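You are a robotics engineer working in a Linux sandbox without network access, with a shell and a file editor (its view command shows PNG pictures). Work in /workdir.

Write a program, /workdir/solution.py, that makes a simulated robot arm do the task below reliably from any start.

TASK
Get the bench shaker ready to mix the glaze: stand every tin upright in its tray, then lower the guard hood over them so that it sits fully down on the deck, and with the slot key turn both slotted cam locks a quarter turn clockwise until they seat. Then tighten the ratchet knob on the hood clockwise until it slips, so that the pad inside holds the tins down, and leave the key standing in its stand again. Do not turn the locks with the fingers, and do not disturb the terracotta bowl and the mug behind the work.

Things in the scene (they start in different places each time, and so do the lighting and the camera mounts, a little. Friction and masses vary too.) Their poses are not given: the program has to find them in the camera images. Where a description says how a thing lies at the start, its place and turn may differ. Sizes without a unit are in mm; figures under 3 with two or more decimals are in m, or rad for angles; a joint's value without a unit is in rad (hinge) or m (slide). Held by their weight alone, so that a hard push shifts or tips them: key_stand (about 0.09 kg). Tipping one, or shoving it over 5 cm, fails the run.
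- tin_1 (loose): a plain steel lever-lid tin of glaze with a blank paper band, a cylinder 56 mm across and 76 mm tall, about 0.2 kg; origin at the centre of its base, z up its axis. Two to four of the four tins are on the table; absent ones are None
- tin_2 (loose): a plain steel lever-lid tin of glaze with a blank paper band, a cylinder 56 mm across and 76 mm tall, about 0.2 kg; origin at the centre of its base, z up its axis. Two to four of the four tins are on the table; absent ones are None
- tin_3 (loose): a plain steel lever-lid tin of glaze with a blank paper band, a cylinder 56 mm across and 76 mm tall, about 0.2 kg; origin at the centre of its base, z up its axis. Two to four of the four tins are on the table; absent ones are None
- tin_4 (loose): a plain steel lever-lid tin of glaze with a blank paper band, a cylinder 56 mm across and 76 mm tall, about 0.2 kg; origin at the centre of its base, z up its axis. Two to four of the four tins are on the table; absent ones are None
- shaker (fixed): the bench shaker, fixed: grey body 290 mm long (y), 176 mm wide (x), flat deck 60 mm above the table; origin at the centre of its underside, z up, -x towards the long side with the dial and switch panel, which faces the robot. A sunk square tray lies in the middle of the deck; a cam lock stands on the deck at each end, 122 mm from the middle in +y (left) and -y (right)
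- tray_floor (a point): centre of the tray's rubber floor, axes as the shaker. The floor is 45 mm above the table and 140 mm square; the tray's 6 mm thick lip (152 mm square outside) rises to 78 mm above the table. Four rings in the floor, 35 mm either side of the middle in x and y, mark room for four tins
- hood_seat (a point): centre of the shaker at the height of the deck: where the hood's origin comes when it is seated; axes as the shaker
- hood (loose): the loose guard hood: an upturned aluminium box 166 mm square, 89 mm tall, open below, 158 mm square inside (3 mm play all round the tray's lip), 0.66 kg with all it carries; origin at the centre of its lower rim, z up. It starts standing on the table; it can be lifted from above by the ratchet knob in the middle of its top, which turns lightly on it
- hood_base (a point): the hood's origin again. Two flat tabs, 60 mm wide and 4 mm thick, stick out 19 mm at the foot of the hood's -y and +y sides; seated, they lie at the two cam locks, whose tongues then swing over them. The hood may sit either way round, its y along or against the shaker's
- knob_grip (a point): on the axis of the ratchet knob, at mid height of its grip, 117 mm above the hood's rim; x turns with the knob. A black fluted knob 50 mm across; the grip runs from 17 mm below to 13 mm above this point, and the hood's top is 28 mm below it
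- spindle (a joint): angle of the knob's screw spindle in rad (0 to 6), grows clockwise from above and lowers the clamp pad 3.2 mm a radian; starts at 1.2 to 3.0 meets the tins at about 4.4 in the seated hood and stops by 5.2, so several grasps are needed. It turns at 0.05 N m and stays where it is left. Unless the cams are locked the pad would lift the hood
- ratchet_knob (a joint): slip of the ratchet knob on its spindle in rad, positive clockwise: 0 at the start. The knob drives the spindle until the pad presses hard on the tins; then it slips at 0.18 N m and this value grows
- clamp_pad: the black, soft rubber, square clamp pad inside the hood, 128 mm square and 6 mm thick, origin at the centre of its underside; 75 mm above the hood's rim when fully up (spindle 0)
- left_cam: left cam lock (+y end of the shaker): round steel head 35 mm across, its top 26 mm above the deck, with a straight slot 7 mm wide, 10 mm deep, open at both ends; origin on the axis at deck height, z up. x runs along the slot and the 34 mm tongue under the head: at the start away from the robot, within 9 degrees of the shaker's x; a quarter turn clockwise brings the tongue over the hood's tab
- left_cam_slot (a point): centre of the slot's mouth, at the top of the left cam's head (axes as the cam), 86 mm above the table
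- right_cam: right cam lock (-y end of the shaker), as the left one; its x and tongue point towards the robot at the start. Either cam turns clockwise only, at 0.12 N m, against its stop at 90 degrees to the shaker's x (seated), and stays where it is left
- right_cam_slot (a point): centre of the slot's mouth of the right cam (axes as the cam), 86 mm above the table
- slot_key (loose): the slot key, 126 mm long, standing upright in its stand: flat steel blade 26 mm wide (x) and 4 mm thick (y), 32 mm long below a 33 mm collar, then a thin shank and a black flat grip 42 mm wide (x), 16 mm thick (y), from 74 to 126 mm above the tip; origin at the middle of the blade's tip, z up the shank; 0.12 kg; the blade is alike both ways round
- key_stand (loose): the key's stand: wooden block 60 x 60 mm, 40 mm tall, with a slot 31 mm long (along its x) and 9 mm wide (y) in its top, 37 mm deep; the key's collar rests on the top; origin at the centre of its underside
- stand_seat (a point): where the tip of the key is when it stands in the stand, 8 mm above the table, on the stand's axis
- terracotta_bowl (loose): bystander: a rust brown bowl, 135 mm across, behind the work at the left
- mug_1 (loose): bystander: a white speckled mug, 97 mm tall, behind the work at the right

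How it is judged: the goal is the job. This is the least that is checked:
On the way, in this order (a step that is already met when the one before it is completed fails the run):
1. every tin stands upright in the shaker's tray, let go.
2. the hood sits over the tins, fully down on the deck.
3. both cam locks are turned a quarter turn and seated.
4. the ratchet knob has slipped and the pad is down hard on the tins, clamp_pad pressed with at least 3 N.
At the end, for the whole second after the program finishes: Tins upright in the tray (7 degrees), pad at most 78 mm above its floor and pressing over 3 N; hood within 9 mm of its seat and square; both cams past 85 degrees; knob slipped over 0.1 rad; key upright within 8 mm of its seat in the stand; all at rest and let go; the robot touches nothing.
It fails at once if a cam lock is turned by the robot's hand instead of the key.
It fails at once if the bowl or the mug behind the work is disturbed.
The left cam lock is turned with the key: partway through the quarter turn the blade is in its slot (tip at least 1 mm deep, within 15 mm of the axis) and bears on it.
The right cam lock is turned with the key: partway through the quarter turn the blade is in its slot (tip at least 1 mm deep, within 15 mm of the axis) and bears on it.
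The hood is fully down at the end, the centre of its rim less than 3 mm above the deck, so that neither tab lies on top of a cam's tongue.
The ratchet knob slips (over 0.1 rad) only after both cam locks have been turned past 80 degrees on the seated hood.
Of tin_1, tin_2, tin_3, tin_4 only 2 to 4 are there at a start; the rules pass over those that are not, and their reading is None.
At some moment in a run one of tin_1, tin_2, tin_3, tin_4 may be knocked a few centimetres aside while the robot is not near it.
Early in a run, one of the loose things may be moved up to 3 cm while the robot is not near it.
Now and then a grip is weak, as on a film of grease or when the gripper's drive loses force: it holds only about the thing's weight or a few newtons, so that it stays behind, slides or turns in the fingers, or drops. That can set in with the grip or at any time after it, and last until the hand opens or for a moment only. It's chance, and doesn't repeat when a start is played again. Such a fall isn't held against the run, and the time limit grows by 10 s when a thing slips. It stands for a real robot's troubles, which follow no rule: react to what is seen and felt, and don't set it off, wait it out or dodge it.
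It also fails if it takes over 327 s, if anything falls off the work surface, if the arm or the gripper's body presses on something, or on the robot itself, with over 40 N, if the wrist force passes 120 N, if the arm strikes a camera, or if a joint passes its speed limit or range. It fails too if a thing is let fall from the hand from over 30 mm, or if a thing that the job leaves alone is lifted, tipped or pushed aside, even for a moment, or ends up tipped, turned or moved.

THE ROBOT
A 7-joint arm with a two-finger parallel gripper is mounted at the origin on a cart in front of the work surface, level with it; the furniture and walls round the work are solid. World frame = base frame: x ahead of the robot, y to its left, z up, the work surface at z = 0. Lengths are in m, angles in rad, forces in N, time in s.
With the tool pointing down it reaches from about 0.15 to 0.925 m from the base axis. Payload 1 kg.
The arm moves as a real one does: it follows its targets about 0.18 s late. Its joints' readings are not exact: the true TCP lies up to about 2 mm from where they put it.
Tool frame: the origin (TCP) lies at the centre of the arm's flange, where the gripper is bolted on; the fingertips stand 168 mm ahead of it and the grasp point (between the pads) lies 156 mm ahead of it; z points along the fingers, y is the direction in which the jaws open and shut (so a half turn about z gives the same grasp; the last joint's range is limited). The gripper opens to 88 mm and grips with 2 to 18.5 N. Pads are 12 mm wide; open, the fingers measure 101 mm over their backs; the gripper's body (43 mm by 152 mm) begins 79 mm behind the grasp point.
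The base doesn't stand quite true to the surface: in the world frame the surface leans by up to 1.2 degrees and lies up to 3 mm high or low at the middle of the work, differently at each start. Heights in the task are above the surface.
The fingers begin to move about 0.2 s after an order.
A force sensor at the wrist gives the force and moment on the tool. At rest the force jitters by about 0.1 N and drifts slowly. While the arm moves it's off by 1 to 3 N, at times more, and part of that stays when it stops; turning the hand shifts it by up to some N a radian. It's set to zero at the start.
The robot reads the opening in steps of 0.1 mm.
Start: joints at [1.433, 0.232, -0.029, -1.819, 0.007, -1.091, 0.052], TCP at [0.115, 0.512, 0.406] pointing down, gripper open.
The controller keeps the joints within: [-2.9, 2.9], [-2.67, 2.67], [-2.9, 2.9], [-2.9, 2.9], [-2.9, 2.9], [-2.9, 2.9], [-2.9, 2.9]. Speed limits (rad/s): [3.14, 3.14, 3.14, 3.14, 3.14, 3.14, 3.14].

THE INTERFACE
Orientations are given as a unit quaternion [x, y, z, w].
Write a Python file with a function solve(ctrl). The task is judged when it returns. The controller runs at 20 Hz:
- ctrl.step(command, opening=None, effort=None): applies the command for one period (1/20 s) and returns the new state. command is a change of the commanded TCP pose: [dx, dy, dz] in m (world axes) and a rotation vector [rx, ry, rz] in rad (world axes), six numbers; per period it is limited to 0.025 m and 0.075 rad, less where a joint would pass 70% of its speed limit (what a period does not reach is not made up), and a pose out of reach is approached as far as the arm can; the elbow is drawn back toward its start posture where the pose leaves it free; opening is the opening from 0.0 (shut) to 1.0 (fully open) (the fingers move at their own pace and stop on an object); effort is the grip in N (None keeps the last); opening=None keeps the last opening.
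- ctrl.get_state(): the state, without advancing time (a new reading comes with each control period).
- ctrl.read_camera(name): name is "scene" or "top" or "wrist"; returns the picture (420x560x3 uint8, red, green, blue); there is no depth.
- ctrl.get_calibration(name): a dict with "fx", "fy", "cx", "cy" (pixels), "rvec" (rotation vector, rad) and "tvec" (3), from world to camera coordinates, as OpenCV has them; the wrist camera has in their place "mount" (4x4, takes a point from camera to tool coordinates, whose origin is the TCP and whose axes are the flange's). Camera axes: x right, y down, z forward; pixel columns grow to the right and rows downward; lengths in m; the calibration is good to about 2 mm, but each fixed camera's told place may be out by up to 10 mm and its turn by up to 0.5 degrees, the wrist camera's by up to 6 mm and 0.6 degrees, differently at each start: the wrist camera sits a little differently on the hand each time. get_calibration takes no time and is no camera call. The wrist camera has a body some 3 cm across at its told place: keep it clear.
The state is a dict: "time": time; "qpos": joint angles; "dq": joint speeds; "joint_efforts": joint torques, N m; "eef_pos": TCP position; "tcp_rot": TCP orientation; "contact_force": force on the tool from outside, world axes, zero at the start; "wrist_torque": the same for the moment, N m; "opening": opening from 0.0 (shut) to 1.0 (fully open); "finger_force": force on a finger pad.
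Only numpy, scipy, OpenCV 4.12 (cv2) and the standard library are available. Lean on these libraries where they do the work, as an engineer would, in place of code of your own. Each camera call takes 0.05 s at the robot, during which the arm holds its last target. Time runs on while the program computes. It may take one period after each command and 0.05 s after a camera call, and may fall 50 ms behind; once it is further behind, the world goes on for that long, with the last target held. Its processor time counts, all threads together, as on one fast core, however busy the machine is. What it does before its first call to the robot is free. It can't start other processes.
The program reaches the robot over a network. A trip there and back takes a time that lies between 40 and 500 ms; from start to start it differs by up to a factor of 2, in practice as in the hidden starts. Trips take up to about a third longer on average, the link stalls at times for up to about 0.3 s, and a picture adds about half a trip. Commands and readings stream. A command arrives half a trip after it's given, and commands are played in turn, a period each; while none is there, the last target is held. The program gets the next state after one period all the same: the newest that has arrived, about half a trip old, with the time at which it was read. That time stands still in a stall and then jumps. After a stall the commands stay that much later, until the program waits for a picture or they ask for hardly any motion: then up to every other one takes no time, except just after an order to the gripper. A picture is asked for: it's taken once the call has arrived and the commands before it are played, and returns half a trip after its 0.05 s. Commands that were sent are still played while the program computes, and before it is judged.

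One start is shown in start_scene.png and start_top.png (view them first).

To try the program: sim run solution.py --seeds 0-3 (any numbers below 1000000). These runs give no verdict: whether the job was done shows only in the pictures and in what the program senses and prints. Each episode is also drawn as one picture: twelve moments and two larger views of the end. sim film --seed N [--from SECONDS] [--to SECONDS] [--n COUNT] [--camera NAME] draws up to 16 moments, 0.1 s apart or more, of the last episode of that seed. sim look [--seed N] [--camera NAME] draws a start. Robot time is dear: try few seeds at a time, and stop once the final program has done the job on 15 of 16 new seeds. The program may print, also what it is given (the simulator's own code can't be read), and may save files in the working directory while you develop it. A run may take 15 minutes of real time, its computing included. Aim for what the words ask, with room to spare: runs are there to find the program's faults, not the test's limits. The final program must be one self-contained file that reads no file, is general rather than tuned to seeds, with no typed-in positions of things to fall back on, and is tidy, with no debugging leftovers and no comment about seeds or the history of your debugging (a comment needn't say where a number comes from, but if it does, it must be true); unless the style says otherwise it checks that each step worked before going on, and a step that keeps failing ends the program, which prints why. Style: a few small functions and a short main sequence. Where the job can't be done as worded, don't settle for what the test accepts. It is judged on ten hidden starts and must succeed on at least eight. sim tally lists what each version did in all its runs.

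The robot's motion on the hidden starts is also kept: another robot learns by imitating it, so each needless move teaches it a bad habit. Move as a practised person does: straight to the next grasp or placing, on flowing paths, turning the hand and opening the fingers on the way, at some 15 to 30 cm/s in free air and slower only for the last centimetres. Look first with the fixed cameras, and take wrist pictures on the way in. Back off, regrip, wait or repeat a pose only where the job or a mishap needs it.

View /workdir/start_scene.png

View /workdir/start_top.png

```bash
cd /workdir; ls -la; sim --help; sim run --help; sim look --help; sim film --help; nproc; python3 -V; python3 -c "import cv2, scipy, numpy; print(cv2.__version__, scipy.__version__, numpy.__version__)"; pip list 2>/dev/null
```

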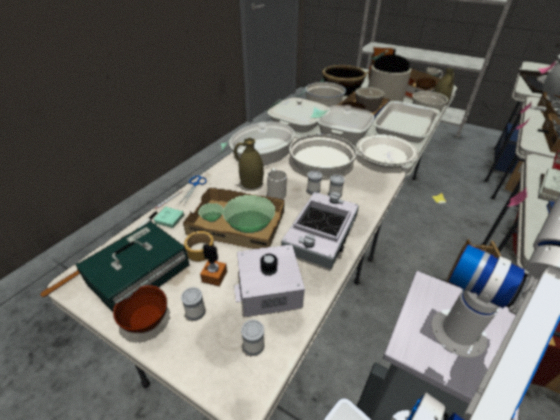

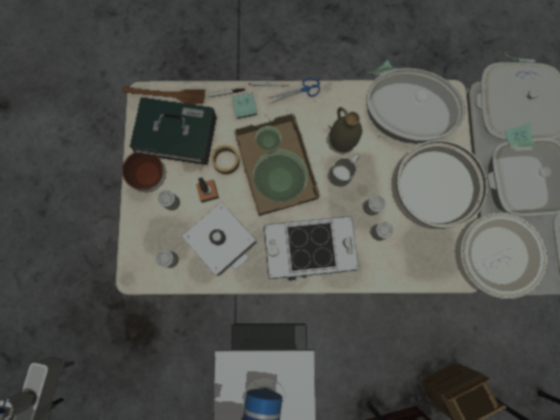

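```text
total 632
drwxr-xr-x  3 agent agent   4096 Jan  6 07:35 .
drwxr-xr-x 23 root  root    4096 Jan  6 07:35 ..
drwxr-xr-x  2 agent agent   4096 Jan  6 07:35 pics
-rw-r--r--  1 agent agent 381996 Jan  1  1970 start_scene.png
-rw-r--r--  1 agent agent 246825 Jan  1  1970 start_top.png
usage: sim [-h] {run,look,film,tally} ...

positional arguments:
  {run,look,film,tally}

options:
  -h, --help            show this help message and exit
usage: sim run [-h] [--seeds SEEDS] [--film] program

positional arguments:
  program

options:
  -h, --help     show this help message and exit
  --seeds SEEDS
  --film
usage: sim look [-h] [--seed SEED] [--camera CAMERA]

options:
  -h, --help       show this help message and exit
  --seed SEED
  --camera CAMERA
usage: sim film [-h] [--seed SEED] [--from START] [--to STOP] [--n N]
                [--camera CAMERA]

options:
  -h, --help       show this help message and exit
  --seed SEED
  --from START
  --to STOP
  --n N
  --camera CAMERA
4
Python 3.13.15
4.12.0 1.16.1 2.3.5
```

```bash
cd /workdir; mkdir -p data; cat > grab.py <<'E'
import numpy as np, cv2, pickle, time, os
def solve(ctrl):
    s=ctrl.get_state(); print(s)
    d={'state':s}
    for n in ('scene','top','wrist'):
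        d[n]=ctrl.read_camera(n); d[n+'_cal']=ctrl.get_calibration(n); print(n,d[n+'_cal'], ctrl.get_state()['time'])
    d['top2']=ctrl.read_camera('top')
    k=len([f for f in os.listdir('data') if f.startswith('g')])
    pickle.dump(d,open(f'data/g{k}_{os.getpid()}_{int(time.time()*1000)%100000}.pkl','wb'))
E
time sim run grab.py --seeds 0-1; ls -la data pics; sim tally
```

```bash
cd /workdir; time sim look --seed 2 --camera top; sim look --seed 2; ls pics
```

```text
seed 0: ran (1.74 s)
  peaks (forces smoothed over 0.04 s; joint_speed as a share of its limit): {'wrist_N': 0.01, 'joint_speed': 0.0}
  printed:
    {'time': 0.0, 'qpos': array([ 1.43347084,  0.23216328, -0.02856952, -1.81942986,  0.00759055,
           -1.09074962,  0.05215543]), 'dq': array([-0.000583  , -0.00030355, -0.00061899,  0.00014921,  0.00027343,
            0.00150663,  0.00010479]), 'joint_efforts': array([-3.25260431e-02, -1.11421869e+01, -3.87385698e-01,  6.56948302e+00,
           -2.23098586e-01,  7.88714347e-03,  2.88953455e-02]), 'eef_pos': array([0.11491809, 0.51239842, 0.405638  ]), 'tcp_rot': array([ 7.80706236e-01,  6.24898122e-01, -2.94302382e-04,  1.56255775e-04]), 'contact_force': array([0., 0., 0.]), 'wrist_torque': array([-0.00300176, -0.00194165, -0.00451512]), 'finger_force': 0.0, 'opening': 1.0006695415342715}
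    scene {'fx': 341.8947741919954, 'fy': 341.8947741919954, 'cx': 279.2066368556189, 'cy': 212.923207549072, 'rvec': array([ 0.63947117, -2.61722838,  1.1407482 ]), 'tvec': array([0.46766735, 0.26958341, 0.89371312])} 0.0917
    top {'fx': 412.18905042854976, 'fy': 412.18905042854976, 'cx': 277.78163908410136, 'cy': 210.68715616972338, 'rvec': array([ 2.12780107, -2.12996978,  0.17087626]), 'tvec': array([-0.02116747,  0.60195047,  1.31247224])} 0.2083
    wrist {'fx': 300.1806181930125, 'fy': 300.1806181930125, 'cx': 278.31159159158716, 'cy': 211.68906117923908, 'mount': array([[-8.20657074e-04, -9.53907403e-01, -3.00099972e-01,
             8.09612580e-02],
           [ 9.99999126e-01, -4.71614761e-04, -1.23552009e-03,
             1.82411599e-02],
           [ 1.03704018e-03, -3.00100723e-01,  9.53906956e-01,
             2.06391258e-02],
           [ 0.00000000e+00,  0.00000000e+00,  0.00000000e+00,
             1.00000000e+00]])} 0.3167
seed 1: ran (1.84 s)
  peaks (forces smoothed over 0.04 s; joint_speed as a share of its limit): {'wrist_N': 0.01, 'joint_speed': 0.0}
  printed:
    {'time': 0.0, 'qpos': array([ 1.43352177,  0.2321789 , -0.02860556, -1.81946718,  0.00761509,
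           -1.09101568,  0.05208511]), 'dq': array([-8.01693045e-04,  2.33425406e-05,  7.44452324e-04,  4.89726053e-04,
            2.94897377e-04,  1.49137583e-03,  2.21043783e-04]), 'joint_efforts': array([ -0.2138168 , -10.85328116,  -0.44402834,   6.66502715,
            -0.20968758,   0.0425651 ,   0.02847086]), 'eef_pos': array([0.1148987 , 0.51235747, 0.40561482]), 'tcp_rot': array([ 7.80682874e-01,  6.24927204e-01, -4.17643531e-04,  2.57385991e-04]), 'contact_force': array([0., 0., 0.]), 'wrist_torque': array([ 0.00445557, -0.01019413,  0.00301604]), 'finger_force': 0.0, 'opening': 1.0006695415342715}
    scene {'fx': 341.8947741919954, 'fy': 341.8947741919954, 'cx': 279.2066368556189, 'cy': 212.923207549072, 'rvec': array([ 0.73107559, -2.59845197,  1.14740613]), 'tvec': array([0.50843964, 0.28853613, 0.88786404])} 0.1083
    top {'fx': 412.18905042854976, 'fy': 412.18905042854976, 'cx': 277.78163908410136, 'cy': 210.68715616972338, 'rvec': array([ 2.13628975, -2.17675582,  0.14343198]), 'tvec': array([-0.02256657,  0.56511941,  1.3258637 ])} 0.25
    wrist {'fx': 300.1806181930125, 'fy': 300.1806181930125, 'cx': 278.31159159158716, 'cy': 211.68906117923908, 'mount': array([[-8.20657074e-04, -9.53907403e-01, -3.00099972e-01,
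             8.09614811e-02],
           [ 9.99999126e-01, -4.71614761e-04, -1.23552009e-03,
             1.82376144e-02],
           [ 1.03704018e-03, -3.00100723e-01,  9.53906956e-01,
             2.06417734e-02],
           [ 0.00000000e+00,  0.00000000e+00,  0.00000000e+00,
             1.00000000e+00]])} 0.3833
2 run
data:
total 5528
drwxr-xr-x 2 agent agent    4096 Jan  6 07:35 .
drwxr-xr-x 4 agent agent    4096 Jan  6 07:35 ..
-rw-r--r-- 1 agent agent 2824003 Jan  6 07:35 g0_869_49812.pkl
-rw-r--r-- 1 agent agent 2824003 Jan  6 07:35 g1_871_49815.pkl

pics:
total 8
drwxr-xr-x 2 agent agent 4096 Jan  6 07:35 .
drwxr-xr-x 4 agent agent 4096 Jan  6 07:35 ..
version 1, grab.py: 2 runs, on seeds 0-1; peak wrist force 0 N, highest fall 0 mm, largest shift of a thing to be left alone 0 mm
The program as it stands hasn't run.

real	0m6.582s
user	0m0.032s
sys	0m0.008s
```

```text
picture: /workdir/pics/look_1.png
picture: /workdir/pics/look_2.png
look_1.png
look_2.png

real	0m2.649s
user	0m0.027s
sys	0m0.004s
```

View /workdir/pics/look_1.png

View /workdir/pics/look_2.png

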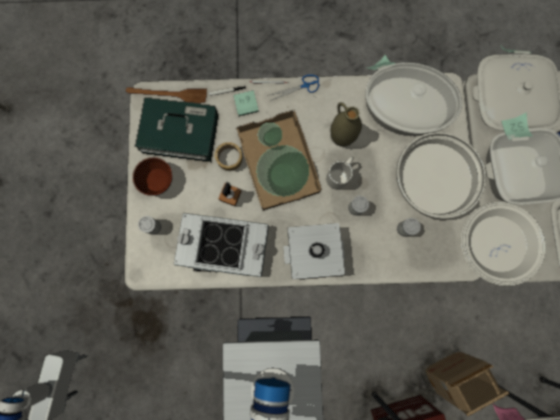

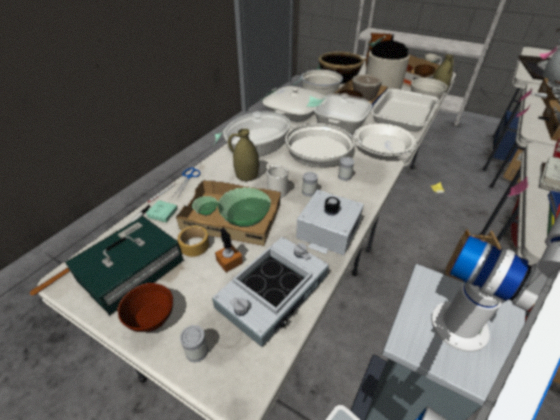

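```bash
cd /workdir; mkdir -p looks; for s in $(seq 0 23); do f=$(sim look --seed $s --camera top | sed 's/picture: //'); mv $f looks/top_$s.png; done
python3 - <<'E'
import cv2, numpy as np
for k in range(2):
    ims=[cv2.resize(cv2.imread(f'looks/top_{s}.png')[110:310,100:460],None,fx=1.5,fy=1.5,interpolation=cv2.INTER_CUBIC) for s in range(12*k,12*k+12)]
    cv2.imwrite(f'm{k}.png',np.vstack([np.hstack(ims[i*3:i*3+3]) for i in range(4)]))
E
```

View /workdir/m0.png

View /workdir/m1.png

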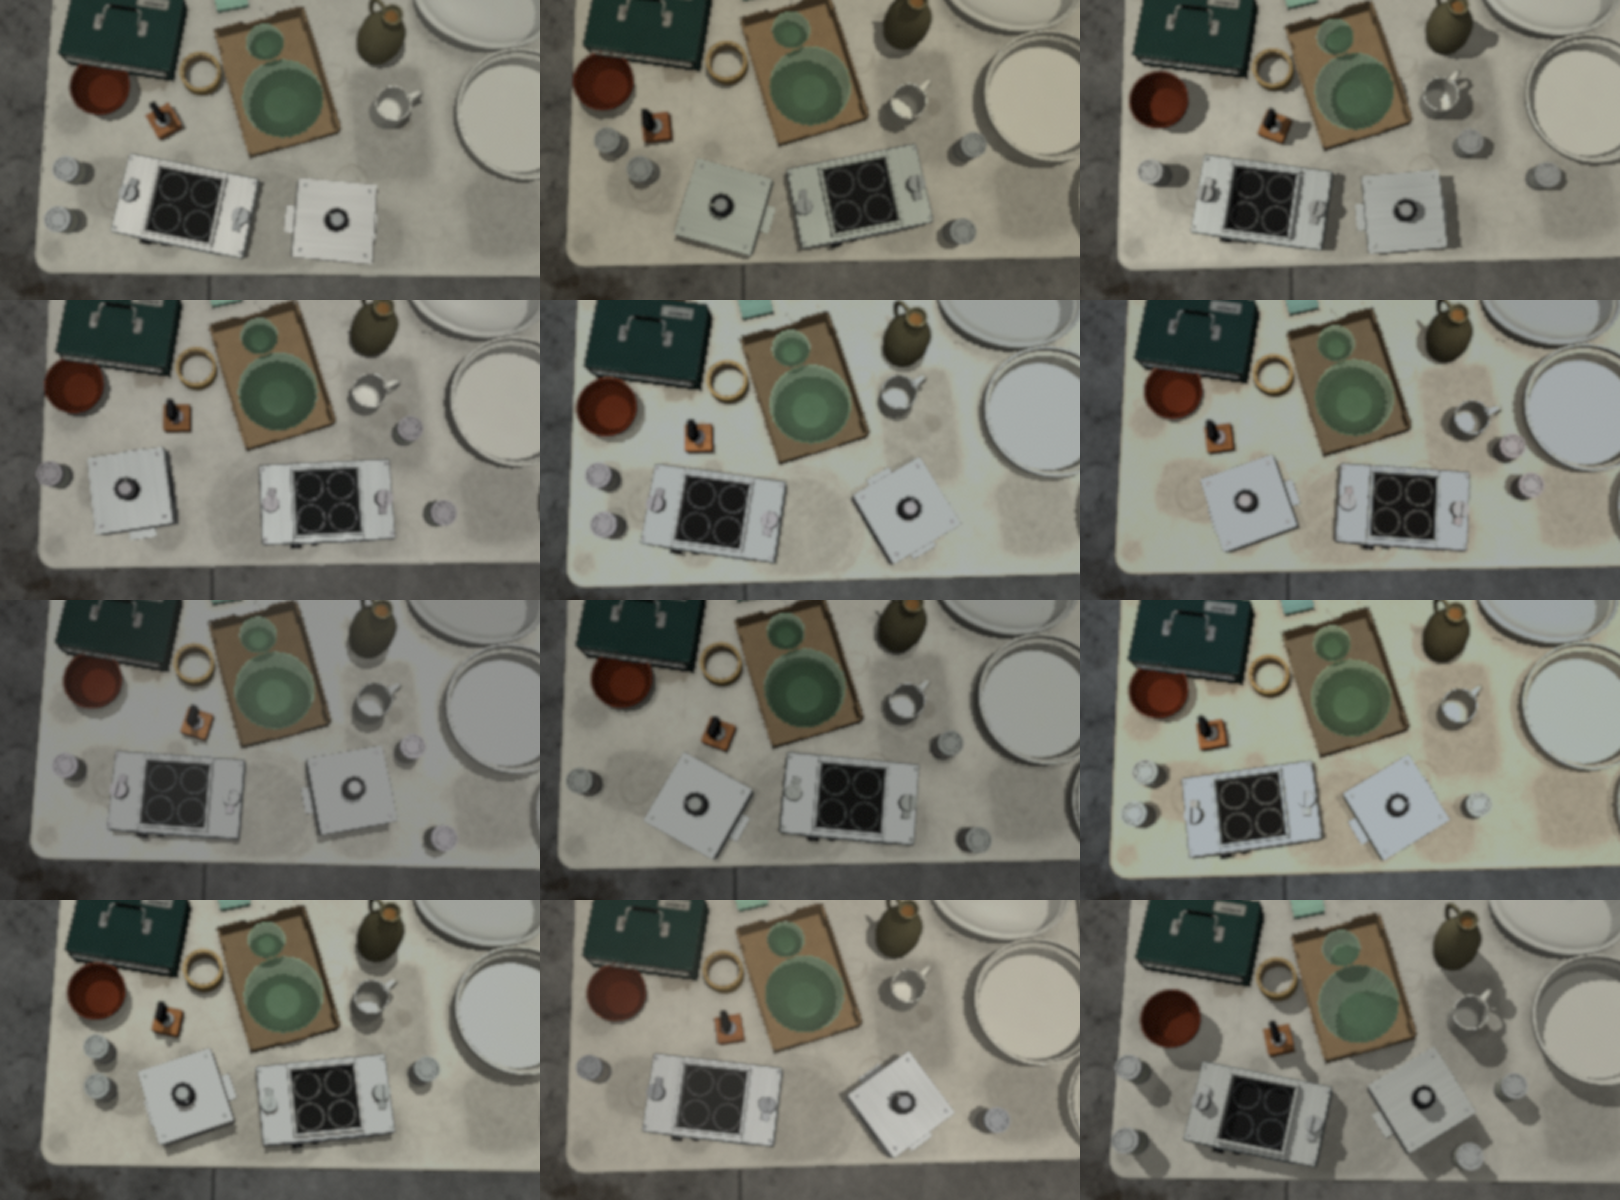

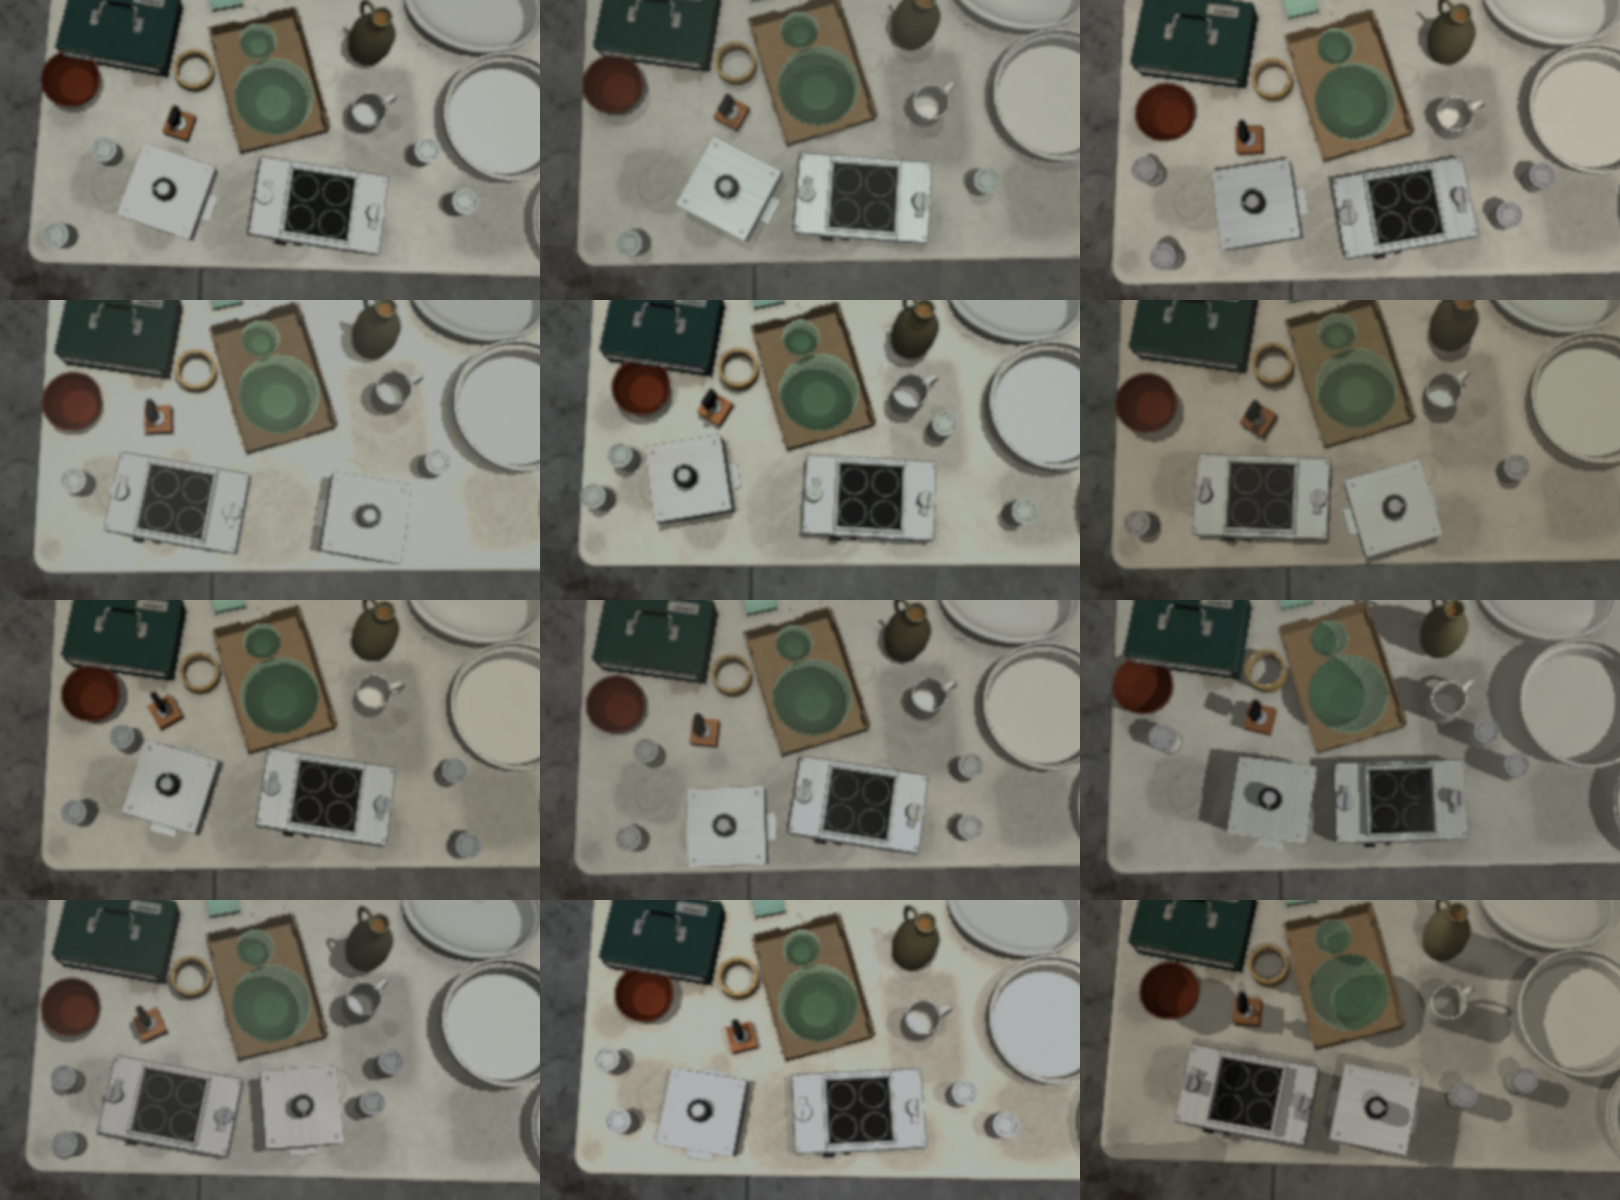

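```bash
cd /workdir; cat > util.py <<'E'
import numpy as np, cv2, pickle
def proj(cal,P):
    R=cv2.Rodrigues(cal['rvec'])[0]; Q=P@R.T+cal['tvec']
    return np.stack([cal['fx']*Q[...,0]/Q[...,2]+cal['cx'],cal['fy']*Q[...,1]/Q[...,2]+cal['cy']],-1)
def ortho(im,cal,z,res=0.001,x=(0.25,0.85),y=(-0.55,0.6)):
    X,Y=np.meshgrid(np.arange(x[1],x[0],-res),np.arange(y[1],y[0],-res),indexing='ij')
    uv=proj(cal,np.stack([X,Y,X*0+z],-1)).astype(np.float32)
    return cv2.remap(im,uv[...,0],uv[...,1],cv2.INTER_CUBIC)
def save(n,im): cv2.imwrite(n,im[...,::-1])
E
python3 - <<'E'
from util import *
import glob
for f in sorted(glob.glob('data/g*')):
    d=pickle.load(open(f,'rb'))
    for n in('top','scene'):
        c=d[n+'_cal'];R=cv2.Rodrigues(c['rvec'])[0];print(-R.T@c['tvec'])
    print((d['top'].astype(float)-d['top2']).std())
    save(f[5:7]+'.png',np.vstack([ortho(d['top'],d['top_cal'],0.076),ortho(d['scene'],d['scene_cal'],0.076)]))
save('w.png',d['wrist'])
E
```

View /workdir/g0.png

View /workdir/g1.png

View /workdir/w.png

```text
[ 0.37226318 -0.03401711  1.39486156]
[0.172575   0.6310442  0.81370277]
0.78261836665673
[ 0.38955995 -0.02615358  1.38756721]
[0.20352502 0.66049406 0.80770767]
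0.7965588285888903
```

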